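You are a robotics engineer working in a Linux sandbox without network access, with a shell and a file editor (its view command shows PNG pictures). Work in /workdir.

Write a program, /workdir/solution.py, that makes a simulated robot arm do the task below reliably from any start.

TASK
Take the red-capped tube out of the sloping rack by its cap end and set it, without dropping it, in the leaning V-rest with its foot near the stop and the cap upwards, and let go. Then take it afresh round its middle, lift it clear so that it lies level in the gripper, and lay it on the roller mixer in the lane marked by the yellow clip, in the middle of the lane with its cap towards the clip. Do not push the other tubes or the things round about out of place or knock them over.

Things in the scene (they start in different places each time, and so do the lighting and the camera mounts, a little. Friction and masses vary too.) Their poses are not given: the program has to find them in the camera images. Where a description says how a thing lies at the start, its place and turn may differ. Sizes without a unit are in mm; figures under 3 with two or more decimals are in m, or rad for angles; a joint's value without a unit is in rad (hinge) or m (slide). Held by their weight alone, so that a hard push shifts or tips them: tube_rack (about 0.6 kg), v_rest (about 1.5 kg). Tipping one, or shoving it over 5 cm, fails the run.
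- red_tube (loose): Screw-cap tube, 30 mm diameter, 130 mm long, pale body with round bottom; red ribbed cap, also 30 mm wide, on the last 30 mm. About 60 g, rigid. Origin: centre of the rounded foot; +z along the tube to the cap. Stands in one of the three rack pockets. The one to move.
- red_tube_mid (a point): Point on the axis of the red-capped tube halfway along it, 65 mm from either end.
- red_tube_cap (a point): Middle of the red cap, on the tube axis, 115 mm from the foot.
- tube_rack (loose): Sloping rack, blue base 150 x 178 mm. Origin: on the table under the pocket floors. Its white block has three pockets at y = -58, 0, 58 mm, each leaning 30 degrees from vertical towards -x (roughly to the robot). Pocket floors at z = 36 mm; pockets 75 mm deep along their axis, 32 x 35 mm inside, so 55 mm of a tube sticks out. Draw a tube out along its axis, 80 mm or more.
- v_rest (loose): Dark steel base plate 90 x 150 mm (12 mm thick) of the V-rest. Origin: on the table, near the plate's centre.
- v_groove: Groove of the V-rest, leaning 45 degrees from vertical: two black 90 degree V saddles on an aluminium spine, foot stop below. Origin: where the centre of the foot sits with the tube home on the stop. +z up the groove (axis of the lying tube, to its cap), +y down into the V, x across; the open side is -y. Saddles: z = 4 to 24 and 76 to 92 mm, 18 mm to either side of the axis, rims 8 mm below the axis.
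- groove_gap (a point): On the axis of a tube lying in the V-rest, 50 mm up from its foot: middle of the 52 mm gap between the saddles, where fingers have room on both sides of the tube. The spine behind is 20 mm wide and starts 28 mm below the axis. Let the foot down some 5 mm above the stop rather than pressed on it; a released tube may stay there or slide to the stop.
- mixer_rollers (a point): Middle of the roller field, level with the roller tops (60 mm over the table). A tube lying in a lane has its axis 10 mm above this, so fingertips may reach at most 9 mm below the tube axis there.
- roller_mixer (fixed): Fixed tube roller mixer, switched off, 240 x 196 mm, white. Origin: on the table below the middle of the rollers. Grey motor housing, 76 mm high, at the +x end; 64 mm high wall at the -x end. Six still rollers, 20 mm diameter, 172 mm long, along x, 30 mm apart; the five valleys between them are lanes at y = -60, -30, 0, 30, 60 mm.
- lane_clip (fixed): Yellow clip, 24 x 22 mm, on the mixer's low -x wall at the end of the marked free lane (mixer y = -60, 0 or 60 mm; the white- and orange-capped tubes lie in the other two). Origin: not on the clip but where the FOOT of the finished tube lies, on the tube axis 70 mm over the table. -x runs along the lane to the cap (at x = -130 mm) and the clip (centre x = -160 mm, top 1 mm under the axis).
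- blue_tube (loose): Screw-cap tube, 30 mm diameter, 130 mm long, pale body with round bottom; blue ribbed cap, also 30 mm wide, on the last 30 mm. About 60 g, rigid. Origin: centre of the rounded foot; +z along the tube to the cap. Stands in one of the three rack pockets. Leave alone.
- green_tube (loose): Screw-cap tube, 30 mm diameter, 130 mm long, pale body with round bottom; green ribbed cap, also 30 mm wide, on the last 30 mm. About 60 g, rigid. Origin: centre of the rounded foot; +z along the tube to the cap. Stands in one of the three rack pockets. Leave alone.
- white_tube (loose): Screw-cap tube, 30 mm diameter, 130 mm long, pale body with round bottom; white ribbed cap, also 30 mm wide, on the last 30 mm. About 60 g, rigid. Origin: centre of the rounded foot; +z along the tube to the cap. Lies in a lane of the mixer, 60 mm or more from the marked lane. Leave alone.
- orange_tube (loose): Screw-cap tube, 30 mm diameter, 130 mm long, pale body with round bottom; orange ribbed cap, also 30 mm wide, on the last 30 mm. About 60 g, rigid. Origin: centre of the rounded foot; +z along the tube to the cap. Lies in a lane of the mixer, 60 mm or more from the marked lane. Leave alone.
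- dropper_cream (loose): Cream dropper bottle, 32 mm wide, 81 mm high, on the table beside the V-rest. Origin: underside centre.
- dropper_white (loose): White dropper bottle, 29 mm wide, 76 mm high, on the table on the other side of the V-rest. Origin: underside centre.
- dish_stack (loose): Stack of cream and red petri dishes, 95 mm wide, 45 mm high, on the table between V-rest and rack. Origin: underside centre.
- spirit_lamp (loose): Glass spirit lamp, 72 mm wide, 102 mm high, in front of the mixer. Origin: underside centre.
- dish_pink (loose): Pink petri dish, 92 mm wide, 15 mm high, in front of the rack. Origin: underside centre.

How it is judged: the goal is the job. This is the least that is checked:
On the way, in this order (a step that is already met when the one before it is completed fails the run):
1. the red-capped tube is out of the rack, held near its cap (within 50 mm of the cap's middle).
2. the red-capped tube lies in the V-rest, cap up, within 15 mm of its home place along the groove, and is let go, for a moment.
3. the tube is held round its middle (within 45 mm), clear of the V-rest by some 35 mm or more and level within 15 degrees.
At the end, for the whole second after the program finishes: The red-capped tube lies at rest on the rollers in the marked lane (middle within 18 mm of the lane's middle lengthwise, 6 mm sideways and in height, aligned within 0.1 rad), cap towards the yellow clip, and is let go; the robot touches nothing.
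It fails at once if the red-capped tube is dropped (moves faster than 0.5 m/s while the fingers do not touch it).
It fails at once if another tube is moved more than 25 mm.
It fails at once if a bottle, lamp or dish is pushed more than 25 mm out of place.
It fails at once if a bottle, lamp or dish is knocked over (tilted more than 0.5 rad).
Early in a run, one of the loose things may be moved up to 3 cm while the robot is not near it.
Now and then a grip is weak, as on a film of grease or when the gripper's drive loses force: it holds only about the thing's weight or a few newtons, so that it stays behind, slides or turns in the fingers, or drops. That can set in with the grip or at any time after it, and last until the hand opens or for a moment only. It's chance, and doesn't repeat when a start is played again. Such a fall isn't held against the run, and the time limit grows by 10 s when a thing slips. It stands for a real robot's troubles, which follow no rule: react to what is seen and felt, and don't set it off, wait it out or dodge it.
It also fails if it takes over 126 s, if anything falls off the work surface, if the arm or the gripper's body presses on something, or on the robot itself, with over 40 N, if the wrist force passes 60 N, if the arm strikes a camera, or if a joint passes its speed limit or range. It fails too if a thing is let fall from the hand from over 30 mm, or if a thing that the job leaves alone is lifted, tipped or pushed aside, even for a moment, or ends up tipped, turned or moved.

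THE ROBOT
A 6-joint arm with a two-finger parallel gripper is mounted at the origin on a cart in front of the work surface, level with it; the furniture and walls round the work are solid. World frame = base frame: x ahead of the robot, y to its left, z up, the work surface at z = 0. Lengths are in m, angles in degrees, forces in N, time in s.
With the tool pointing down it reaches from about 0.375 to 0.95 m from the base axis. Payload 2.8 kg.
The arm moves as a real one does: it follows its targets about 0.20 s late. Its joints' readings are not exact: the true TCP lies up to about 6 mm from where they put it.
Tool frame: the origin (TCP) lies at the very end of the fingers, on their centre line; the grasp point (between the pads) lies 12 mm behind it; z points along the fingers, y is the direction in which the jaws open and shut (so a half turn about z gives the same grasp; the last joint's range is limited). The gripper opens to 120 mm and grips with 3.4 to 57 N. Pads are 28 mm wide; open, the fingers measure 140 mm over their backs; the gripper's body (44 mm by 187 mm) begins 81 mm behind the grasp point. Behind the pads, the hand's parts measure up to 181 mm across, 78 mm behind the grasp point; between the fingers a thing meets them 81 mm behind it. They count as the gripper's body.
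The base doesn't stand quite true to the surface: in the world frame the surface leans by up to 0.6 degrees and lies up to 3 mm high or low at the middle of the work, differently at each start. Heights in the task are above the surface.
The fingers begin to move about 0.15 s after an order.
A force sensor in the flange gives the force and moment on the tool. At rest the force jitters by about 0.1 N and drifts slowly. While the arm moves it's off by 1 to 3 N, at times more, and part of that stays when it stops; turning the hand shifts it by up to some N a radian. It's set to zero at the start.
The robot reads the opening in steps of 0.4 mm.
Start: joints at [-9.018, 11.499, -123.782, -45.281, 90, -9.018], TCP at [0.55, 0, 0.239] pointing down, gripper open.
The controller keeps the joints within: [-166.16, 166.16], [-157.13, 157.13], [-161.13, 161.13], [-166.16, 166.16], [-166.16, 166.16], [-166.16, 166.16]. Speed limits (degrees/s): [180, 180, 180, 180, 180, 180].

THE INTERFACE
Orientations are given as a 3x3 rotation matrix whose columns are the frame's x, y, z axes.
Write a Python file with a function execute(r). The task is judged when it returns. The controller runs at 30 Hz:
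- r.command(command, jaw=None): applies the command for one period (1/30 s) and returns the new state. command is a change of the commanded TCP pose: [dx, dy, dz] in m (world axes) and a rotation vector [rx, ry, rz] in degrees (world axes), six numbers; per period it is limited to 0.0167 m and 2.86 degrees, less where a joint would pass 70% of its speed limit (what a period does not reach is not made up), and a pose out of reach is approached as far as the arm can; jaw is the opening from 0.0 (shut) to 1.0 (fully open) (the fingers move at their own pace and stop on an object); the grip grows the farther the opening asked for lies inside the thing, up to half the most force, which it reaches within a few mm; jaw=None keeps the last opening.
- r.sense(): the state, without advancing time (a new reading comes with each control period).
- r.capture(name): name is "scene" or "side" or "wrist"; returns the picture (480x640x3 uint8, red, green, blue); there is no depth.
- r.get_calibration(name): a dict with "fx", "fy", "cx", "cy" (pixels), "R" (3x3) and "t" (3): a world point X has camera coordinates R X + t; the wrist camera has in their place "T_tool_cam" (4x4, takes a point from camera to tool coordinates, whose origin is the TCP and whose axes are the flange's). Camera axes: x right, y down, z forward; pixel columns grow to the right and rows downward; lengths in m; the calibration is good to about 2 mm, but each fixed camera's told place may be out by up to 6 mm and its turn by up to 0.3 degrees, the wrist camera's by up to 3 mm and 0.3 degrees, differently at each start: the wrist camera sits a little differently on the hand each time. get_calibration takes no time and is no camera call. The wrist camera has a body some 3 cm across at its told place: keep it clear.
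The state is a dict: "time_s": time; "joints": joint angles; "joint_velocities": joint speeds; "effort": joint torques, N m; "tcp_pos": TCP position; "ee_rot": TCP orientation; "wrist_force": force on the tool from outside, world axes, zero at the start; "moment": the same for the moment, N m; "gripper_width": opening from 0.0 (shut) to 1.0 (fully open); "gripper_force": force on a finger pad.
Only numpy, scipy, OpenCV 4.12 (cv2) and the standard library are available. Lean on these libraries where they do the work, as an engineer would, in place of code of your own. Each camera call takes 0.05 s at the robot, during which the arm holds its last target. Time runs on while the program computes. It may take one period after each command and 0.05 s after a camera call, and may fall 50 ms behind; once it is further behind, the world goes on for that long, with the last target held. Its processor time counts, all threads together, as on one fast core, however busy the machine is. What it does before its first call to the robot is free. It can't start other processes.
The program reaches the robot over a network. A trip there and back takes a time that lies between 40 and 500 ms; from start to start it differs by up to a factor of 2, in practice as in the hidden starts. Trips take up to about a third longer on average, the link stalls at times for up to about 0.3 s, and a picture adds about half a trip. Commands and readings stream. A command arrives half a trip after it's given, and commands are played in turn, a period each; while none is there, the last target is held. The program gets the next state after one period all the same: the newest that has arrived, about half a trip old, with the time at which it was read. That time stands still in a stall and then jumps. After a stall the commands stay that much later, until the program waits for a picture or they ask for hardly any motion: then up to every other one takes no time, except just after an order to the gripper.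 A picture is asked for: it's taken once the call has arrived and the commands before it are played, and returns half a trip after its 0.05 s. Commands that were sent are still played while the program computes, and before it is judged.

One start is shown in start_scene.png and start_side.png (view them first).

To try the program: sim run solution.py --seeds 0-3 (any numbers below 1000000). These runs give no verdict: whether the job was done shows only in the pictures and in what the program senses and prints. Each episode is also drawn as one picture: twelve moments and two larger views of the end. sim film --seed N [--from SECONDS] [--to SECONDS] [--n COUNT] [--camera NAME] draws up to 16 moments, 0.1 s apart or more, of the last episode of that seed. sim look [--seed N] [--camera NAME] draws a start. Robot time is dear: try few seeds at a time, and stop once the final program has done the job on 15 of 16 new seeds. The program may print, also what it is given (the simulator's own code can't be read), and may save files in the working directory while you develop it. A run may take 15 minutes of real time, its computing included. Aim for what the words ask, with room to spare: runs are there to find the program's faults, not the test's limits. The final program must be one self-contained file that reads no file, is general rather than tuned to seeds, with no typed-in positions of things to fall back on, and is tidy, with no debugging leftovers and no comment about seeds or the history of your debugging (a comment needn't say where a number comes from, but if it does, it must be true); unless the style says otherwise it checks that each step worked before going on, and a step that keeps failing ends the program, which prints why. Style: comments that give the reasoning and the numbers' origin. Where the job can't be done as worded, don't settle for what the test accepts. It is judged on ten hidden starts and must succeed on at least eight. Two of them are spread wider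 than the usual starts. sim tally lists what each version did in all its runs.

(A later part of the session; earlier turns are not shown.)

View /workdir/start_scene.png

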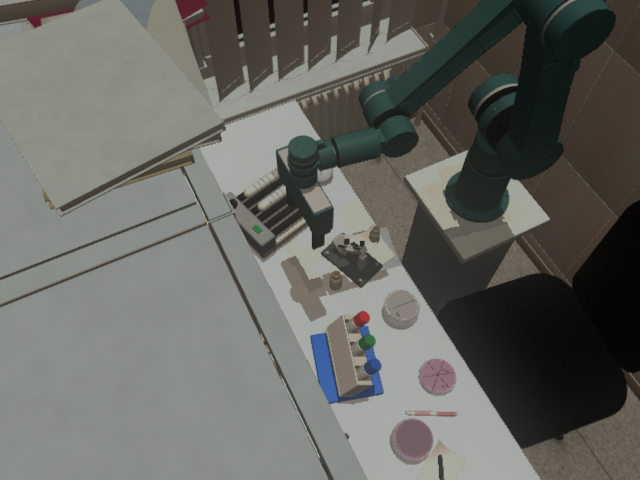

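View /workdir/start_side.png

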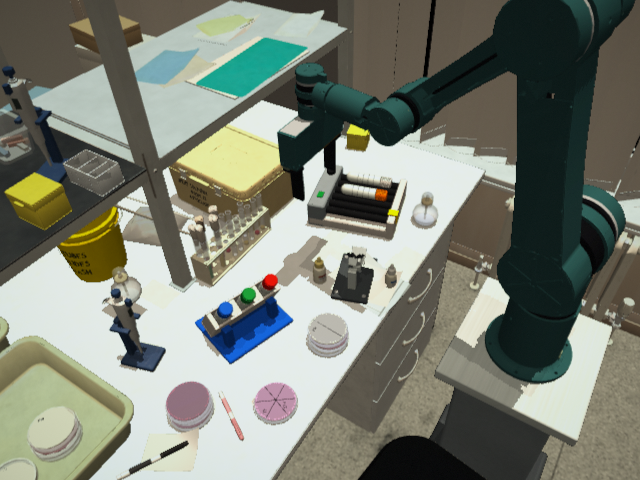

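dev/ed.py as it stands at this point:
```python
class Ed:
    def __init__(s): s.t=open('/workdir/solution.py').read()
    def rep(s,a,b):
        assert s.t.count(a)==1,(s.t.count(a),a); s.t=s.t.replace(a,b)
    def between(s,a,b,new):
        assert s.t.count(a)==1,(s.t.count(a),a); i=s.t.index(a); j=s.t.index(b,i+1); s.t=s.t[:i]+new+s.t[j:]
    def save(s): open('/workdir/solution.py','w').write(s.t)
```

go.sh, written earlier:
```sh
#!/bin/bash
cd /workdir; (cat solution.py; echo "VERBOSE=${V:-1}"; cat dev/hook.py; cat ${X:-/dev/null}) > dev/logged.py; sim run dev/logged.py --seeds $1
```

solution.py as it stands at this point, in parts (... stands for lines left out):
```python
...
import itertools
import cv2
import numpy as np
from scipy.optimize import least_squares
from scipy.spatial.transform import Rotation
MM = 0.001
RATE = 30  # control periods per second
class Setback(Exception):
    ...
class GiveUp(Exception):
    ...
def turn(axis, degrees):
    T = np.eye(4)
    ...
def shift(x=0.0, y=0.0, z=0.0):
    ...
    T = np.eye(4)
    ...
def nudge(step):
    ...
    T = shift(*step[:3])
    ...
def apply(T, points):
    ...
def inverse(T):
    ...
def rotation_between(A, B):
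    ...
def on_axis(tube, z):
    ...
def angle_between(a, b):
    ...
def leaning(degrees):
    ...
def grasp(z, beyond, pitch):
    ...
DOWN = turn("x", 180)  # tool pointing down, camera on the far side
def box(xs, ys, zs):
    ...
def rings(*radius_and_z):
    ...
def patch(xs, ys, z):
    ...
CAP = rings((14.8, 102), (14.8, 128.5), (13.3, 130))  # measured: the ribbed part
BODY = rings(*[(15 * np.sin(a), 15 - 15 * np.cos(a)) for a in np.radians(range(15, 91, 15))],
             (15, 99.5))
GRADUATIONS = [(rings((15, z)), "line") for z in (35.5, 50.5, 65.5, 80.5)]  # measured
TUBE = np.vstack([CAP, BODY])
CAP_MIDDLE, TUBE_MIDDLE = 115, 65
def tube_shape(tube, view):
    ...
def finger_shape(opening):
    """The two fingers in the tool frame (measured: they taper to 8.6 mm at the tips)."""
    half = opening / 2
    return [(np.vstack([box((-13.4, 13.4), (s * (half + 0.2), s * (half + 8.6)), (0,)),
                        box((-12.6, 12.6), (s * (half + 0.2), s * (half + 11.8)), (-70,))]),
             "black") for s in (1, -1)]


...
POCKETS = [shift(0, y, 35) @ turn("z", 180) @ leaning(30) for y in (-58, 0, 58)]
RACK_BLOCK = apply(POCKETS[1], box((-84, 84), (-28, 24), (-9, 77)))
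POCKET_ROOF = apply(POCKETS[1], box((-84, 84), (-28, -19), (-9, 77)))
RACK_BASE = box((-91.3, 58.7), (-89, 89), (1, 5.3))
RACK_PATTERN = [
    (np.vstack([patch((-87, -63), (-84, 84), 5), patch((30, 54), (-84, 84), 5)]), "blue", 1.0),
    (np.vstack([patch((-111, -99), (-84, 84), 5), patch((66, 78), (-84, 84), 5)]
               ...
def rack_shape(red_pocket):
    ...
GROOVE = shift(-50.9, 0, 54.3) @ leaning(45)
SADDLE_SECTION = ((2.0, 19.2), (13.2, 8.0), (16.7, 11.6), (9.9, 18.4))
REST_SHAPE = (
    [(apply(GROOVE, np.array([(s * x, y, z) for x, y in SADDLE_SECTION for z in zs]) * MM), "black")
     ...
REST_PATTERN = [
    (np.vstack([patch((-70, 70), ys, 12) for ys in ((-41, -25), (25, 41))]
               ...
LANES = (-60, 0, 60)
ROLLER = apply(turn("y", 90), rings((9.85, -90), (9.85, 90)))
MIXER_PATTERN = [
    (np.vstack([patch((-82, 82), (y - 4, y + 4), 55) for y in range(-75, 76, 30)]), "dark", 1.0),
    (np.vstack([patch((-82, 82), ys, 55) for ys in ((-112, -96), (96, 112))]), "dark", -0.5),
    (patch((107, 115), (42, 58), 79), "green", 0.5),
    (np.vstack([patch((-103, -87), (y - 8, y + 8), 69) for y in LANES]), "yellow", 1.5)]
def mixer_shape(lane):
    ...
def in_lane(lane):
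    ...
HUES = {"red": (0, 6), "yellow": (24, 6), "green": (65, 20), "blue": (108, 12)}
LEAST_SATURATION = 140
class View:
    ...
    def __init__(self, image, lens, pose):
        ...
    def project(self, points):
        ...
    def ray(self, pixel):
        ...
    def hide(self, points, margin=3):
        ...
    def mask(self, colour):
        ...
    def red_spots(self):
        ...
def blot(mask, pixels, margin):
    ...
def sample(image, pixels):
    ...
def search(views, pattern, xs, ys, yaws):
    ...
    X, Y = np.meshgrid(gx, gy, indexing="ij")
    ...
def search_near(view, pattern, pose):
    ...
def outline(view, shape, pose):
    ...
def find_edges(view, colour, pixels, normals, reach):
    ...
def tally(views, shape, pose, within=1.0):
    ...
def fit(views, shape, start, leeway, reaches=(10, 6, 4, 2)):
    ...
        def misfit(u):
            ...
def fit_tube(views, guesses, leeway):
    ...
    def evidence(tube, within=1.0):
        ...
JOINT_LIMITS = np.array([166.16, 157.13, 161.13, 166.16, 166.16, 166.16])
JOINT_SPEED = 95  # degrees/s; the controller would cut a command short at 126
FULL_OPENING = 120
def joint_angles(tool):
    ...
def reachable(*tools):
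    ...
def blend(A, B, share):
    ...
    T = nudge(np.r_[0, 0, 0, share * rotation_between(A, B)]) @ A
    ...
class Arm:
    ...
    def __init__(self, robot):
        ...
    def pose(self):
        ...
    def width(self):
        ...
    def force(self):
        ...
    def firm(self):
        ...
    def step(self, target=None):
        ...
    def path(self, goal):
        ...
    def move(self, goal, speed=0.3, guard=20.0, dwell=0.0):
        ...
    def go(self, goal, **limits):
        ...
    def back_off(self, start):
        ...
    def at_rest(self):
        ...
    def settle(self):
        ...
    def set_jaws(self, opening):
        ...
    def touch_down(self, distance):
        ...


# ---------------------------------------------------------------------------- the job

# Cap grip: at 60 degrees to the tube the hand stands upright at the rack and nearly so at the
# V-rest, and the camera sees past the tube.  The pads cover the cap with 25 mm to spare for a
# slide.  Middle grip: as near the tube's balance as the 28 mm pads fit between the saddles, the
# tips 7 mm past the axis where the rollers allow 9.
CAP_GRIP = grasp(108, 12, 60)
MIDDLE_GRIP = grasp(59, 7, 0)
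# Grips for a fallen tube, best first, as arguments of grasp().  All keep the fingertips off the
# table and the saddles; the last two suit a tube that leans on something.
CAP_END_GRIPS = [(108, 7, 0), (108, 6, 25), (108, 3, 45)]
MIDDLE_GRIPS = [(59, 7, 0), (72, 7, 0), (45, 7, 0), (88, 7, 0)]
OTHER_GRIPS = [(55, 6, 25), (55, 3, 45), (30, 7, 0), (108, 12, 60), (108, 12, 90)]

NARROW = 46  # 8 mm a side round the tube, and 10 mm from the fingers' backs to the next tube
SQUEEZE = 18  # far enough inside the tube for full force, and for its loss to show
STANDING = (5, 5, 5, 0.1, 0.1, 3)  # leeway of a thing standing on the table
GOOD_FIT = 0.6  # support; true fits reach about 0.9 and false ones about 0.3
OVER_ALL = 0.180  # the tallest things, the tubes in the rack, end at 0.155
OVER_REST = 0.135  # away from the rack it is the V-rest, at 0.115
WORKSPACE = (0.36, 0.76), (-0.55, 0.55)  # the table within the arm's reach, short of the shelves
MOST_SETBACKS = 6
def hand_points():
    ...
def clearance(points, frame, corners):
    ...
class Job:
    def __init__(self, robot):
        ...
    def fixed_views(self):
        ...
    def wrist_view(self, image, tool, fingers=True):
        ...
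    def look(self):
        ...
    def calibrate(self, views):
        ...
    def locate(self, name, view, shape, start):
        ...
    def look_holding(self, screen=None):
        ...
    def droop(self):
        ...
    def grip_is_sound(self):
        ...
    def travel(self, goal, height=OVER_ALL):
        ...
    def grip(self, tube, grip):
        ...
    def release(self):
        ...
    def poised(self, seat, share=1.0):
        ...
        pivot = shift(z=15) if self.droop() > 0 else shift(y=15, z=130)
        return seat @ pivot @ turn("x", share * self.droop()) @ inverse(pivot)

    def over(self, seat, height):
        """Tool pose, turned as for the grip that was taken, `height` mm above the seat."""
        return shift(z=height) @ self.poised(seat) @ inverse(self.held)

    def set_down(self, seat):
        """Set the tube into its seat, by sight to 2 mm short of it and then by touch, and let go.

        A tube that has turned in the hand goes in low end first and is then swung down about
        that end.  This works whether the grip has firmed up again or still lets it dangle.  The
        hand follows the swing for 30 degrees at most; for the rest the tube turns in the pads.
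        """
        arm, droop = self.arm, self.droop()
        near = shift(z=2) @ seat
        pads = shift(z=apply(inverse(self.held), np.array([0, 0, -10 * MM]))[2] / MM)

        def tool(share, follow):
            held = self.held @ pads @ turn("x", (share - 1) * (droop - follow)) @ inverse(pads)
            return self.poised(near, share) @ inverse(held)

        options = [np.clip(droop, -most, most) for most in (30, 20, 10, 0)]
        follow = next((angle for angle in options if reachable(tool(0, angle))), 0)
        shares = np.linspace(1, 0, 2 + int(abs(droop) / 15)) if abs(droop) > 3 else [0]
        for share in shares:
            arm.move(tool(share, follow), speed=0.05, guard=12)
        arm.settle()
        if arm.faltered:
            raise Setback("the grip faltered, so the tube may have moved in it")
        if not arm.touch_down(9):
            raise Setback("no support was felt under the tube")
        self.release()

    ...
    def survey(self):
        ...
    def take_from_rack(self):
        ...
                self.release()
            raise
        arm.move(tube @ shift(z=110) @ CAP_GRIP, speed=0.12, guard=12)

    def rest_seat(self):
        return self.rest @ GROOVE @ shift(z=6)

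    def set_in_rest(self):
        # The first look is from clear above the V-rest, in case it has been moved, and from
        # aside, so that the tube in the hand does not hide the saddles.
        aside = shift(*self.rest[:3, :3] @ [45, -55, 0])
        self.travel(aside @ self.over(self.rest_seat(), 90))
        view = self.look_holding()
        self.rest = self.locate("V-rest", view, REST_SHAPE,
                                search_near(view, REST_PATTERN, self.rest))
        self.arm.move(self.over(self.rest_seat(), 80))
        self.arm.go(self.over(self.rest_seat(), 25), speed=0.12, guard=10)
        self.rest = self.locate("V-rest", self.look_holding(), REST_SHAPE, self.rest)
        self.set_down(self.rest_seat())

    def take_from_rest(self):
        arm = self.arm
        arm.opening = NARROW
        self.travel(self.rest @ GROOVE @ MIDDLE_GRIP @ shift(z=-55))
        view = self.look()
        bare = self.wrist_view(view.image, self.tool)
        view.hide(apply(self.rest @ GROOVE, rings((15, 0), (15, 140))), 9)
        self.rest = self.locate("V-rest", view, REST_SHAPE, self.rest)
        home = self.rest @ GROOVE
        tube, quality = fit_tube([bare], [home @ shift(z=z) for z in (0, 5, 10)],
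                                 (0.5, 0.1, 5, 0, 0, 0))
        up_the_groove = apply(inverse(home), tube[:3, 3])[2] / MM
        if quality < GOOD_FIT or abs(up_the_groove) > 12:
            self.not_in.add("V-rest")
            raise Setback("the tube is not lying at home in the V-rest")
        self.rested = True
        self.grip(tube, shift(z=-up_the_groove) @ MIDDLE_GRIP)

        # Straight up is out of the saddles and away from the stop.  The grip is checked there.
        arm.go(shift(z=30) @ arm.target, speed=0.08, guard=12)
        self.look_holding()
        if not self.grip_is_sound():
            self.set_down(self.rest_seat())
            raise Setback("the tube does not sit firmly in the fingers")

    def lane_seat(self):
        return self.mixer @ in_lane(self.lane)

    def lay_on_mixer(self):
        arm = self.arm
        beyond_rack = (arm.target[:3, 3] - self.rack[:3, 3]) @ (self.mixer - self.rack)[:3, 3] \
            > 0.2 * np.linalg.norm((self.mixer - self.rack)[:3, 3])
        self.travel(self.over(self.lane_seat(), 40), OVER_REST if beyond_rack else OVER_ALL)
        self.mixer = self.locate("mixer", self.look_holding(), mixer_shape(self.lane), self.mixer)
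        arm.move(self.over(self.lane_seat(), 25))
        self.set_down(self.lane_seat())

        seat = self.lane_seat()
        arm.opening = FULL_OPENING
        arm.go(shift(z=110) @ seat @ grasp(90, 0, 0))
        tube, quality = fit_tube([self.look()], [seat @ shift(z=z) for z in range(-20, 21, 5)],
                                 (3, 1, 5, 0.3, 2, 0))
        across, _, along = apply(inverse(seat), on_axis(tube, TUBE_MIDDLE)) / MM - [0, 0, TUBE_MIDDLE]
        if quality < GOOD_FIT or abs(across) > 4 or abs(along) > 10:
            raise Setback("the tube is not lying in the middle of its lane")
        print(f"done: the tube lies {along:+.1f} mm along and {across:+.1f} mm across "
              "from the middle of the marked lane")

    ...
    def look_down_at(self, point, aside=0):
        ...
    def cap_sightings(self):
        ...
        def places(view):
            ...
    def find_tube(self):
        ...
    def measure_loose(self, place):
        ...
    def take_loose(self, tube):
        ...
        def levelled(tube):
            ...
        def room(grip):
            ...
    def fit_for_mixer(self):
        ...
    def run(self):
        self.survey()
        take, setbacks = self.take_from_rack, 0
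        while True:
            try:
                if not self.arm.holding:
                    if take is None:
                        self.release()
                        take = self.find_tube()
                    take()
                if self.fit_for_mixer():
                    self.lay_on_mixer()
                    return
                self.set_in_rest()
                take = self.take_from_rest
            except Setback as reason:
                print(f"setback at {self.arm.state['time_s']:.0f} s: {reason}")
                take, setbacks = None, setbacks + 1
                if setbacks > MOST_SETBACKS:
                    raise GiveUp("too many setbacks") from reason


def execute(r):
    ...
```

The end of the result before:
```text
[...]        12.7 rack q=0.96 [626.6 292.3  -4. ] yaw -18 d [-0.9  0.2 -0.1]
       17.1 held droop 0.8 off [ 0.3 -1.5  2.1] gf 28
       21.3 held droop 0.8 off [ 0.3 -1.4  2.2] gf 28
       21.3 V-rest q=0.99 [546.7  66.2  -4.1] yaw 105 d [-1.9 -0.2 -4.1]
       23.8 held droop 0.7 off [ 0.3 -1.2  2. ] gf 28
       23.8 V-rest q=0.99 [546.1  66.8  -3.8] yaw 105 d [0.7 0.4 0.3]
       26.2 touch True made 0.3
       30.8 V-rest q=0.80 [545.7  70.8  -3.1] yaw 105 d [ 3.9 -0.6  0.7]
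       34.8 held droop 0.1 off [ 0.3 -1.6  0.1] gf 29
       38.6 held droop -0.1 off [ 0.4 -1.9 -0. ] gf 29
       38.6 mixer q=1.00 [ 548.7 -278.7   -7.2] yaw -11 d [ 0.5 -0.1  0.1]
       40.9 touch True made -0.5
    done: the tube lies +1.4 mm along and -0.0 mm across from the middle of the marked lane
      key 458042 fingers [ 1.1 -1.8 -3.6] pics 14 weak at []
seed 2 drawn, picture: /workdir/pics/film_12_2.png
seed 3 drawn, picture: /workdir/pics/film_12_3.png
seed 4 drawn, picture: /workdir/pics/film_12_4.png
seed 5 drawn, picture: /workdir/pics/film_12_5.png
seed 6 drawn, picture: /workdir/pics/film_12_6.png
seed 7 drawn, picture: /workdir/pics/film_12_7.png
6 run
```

```bash
cd /workdir; python3 - <<'E'
import sys; sys.path.insert(0,'dev')
from ed import Ed
e=Ed()
e.between('''    """The two fingers in the tool''','''# Rack.''','''    """The two fingers' outline in the tool frame.

    It is measured, and placed so that the wrist camera's told place is right on average; that
    agrees with the height at which the fingertips touch the rollers.
    """
    half = opening / 2
    return [(np.vstack([box((-12.4, 14.4), (s * (half + 0.2), s * (half + 8.6)), (-3.2,)),
                        box((-11.6, 13.6), (s * (half + 0.2), s * (half + 11.8)), (-73,))]),
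             "black") for s in (1, -1)]


''')
e.rep('''the
# tips 7 mm past the axis where the rollers allow 9.''','''the
# tips 5.5 mm past the axis; they come out some 1.5 mm deeper, and the rollers allow 9.''')
e.rep("MIDDLE_GRIP = grasp(59, 7, 0)","MIDDLE_GRIP = grasp(59, 5.5, 0)")
e.rep('''    def set_down(self, seat):
        """Set the tube into its seat, by sight to 2 mm short of it and then by touch, and let go.
''','''    def set_down(self, seat, floor):
        """Set the tube into its seat, by sight to 3 mm above it and then by touch, and let go.
''')
e.rep('''for the rest the tube turns in the pads.
''','''for the rest the tube turns in the pads.
        `floor` is how far (mm) below the tube's axis the fingertips would meet something.
''')
e.rep("        near = shift(z=2) @ seat\n","")
e.rep("return self.poised(near, share) @ inverse(held)","return self.poised(seat, share) @ inverse(held)")
e.rep('''        shares = np''','''        tips = apply(inverse(seat) @ tool(0, follow), box((-14, 14), (0,), (0,)))[:, 1] / MM
        short = shift(z=3 + max(tips.max() - floor, 0))
        shares = np''')
e.rep("arm.move(tool(share, follow), speed","arm.move(short @ tool(share, follow), speed")
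e.t=e.t.replace("self.set_down(self.rest_seat())","self.set_down(self.rest_seat(), 28)").replace("self.set_down(self.lane_seat())","self.set_down(self.lane_seat(), 10)")
e.save()
E
cat > dev/inject.py <<'E'

# ---- development fault injection: PLAN maps scene key order to (step, delay s, duration s, jaw mm)
_inj = dict(t0=None, done=False, n=0)
def _arm_trigger(name):
    f = getattr(Job, name)
    def g(s, *a):
        if PLAN[0] == name and _inj['t0'] is None: _inj['t0'] = len(_L['states']) + int(PLAN[1] * 30)
        return f(s, *a)
    setattr(Job, name, g)
for _n in ('set_in_rest', 'lay_on_mixer'): _arm_trigger(_n)
_cmd = _Proxy.command
def _icmd(s, c, jaw=None):
    i = len(_L['states'])
    if _inj['t0'] is not None and not _inj['done'] and i >= _inj['t0']:
        if i == _inj['t0']: print('  INJECT', _now())
        if i < _inj['t0'] + PLAN[2] * 30 and jaw < .2: jaw = PLAN[3] / 120
        else: _inj['done'] = True
    return _cmd(s, c, jaw)
_Proxy.command = _icmd
E
cat > dev/inj.sh <<'E'
#!/bin/bash
cd /workdir; (cat dev/inject.py; echo "PLAN=$2") > dev/x.py; V=${V:-0} X=dev/x.py dev/go.sh $1
E
chmod +x dev/inj.sh; dev/inj.sh 8 "('set_in_rest',2.0,0.4,36)"; dev/inj.sh 9 "('lay_on_mixer',1.5,0.4,36)"
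```

```text
seed 8: stopped at 28.66 s: the arm or the gripper's body pressed on something with over 40 N (gripper body/arm wrist3 on bench_rack_c2) (28.66 s, 1.93 s of it while the program computed)
  peaks (forces smoothed over 0.04 s; joint_speed as a share of its limit): {'wrist_N': 42.37, 'joint_speed': 0.44}
  printed:
        5.9 mixer q=0.99 [ 529.1 -260.5   -3.2] yaw -12 d [ 3.1  0.2 -3.2]
        9.7 rack q=0.99 [591.5 292.2  -6.8] yaw 24 d [ 1.5 -0.3 -6.8]
       11.2 rack q=0.97 [590.8 293.   -6.2] yaw 24 d [-0.3  1.   0.6]
       15.4 held droop 0.9 off [ 0.  -1.9  2.7] gf 28
      INJECT 18.275
    setback at 19 s: the tube slipped out of the fingers
seed 8 drawn, picture: /workdir/pics/film_13_8.png
1 run
seed 9: ran (44.63 s, 2.18 s of it while the program computed)
  peaks (forces smoothed over 0.04 s; joint_speed as a share of its limit): {'wrist_N': 4.12, 'joint_speed': 0.4}
  printed:
        3.9 mixer q=0.89 [ 560.6 -246.4   -3.2] yaw 10 d [-1.1  1.8 -3.2]
        7.9 rack q=0.92 [589.  318.9  -7.1] yaw 11 d [ 3.5  2.2 -7.1]
        9.5 rack q=0.87 [589.2 318.1  -6.1] yaw 11 d [ 0.  -0.8  1. ]
       13.7 held droop 1.0 off [ 0.1 -0.8  2. ] gf 28
       18.6 held droop 0.9 off [ 0.1 -0.7  1.9] gf 28
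       18.6 V-rest q=0.84 [456.8 -16.1  -2.1] yaw 101 d [-0.8 -2.7 -2.1]
       21.0 held droop 7.1 off [0.1 1.6 1.1] gf 29
       21.0 V-rest q=0.90 [455.9 -14.9  -0.6] yaw 101 d [1.4 0.7 1.5]
       24.7 touch True made 1.8
       29.1 V-rest q=0.89 [456.3 -13.3  -3.7] yaw 101 d [ 1.5 -0.7 -3.1]
       33.1 held droop -1.0 off [ 0.2 -0.5 -0.8] gf 28
      INJECT 34.625
    setback at 36 s: the tube slipped out of the fingers
    stopped: the tube has fallen where the hand can't get at it
      key 435877 fingers [ 0.3  0.1 -0.3] pics 16 weak at [19, 32, 35]
seed 9 drawn, picture: /workdir/pics/film_14_9.png
1 run
```

View /workdir/pics/film_13_8.png

View /workdir/pics/film_14_9.png

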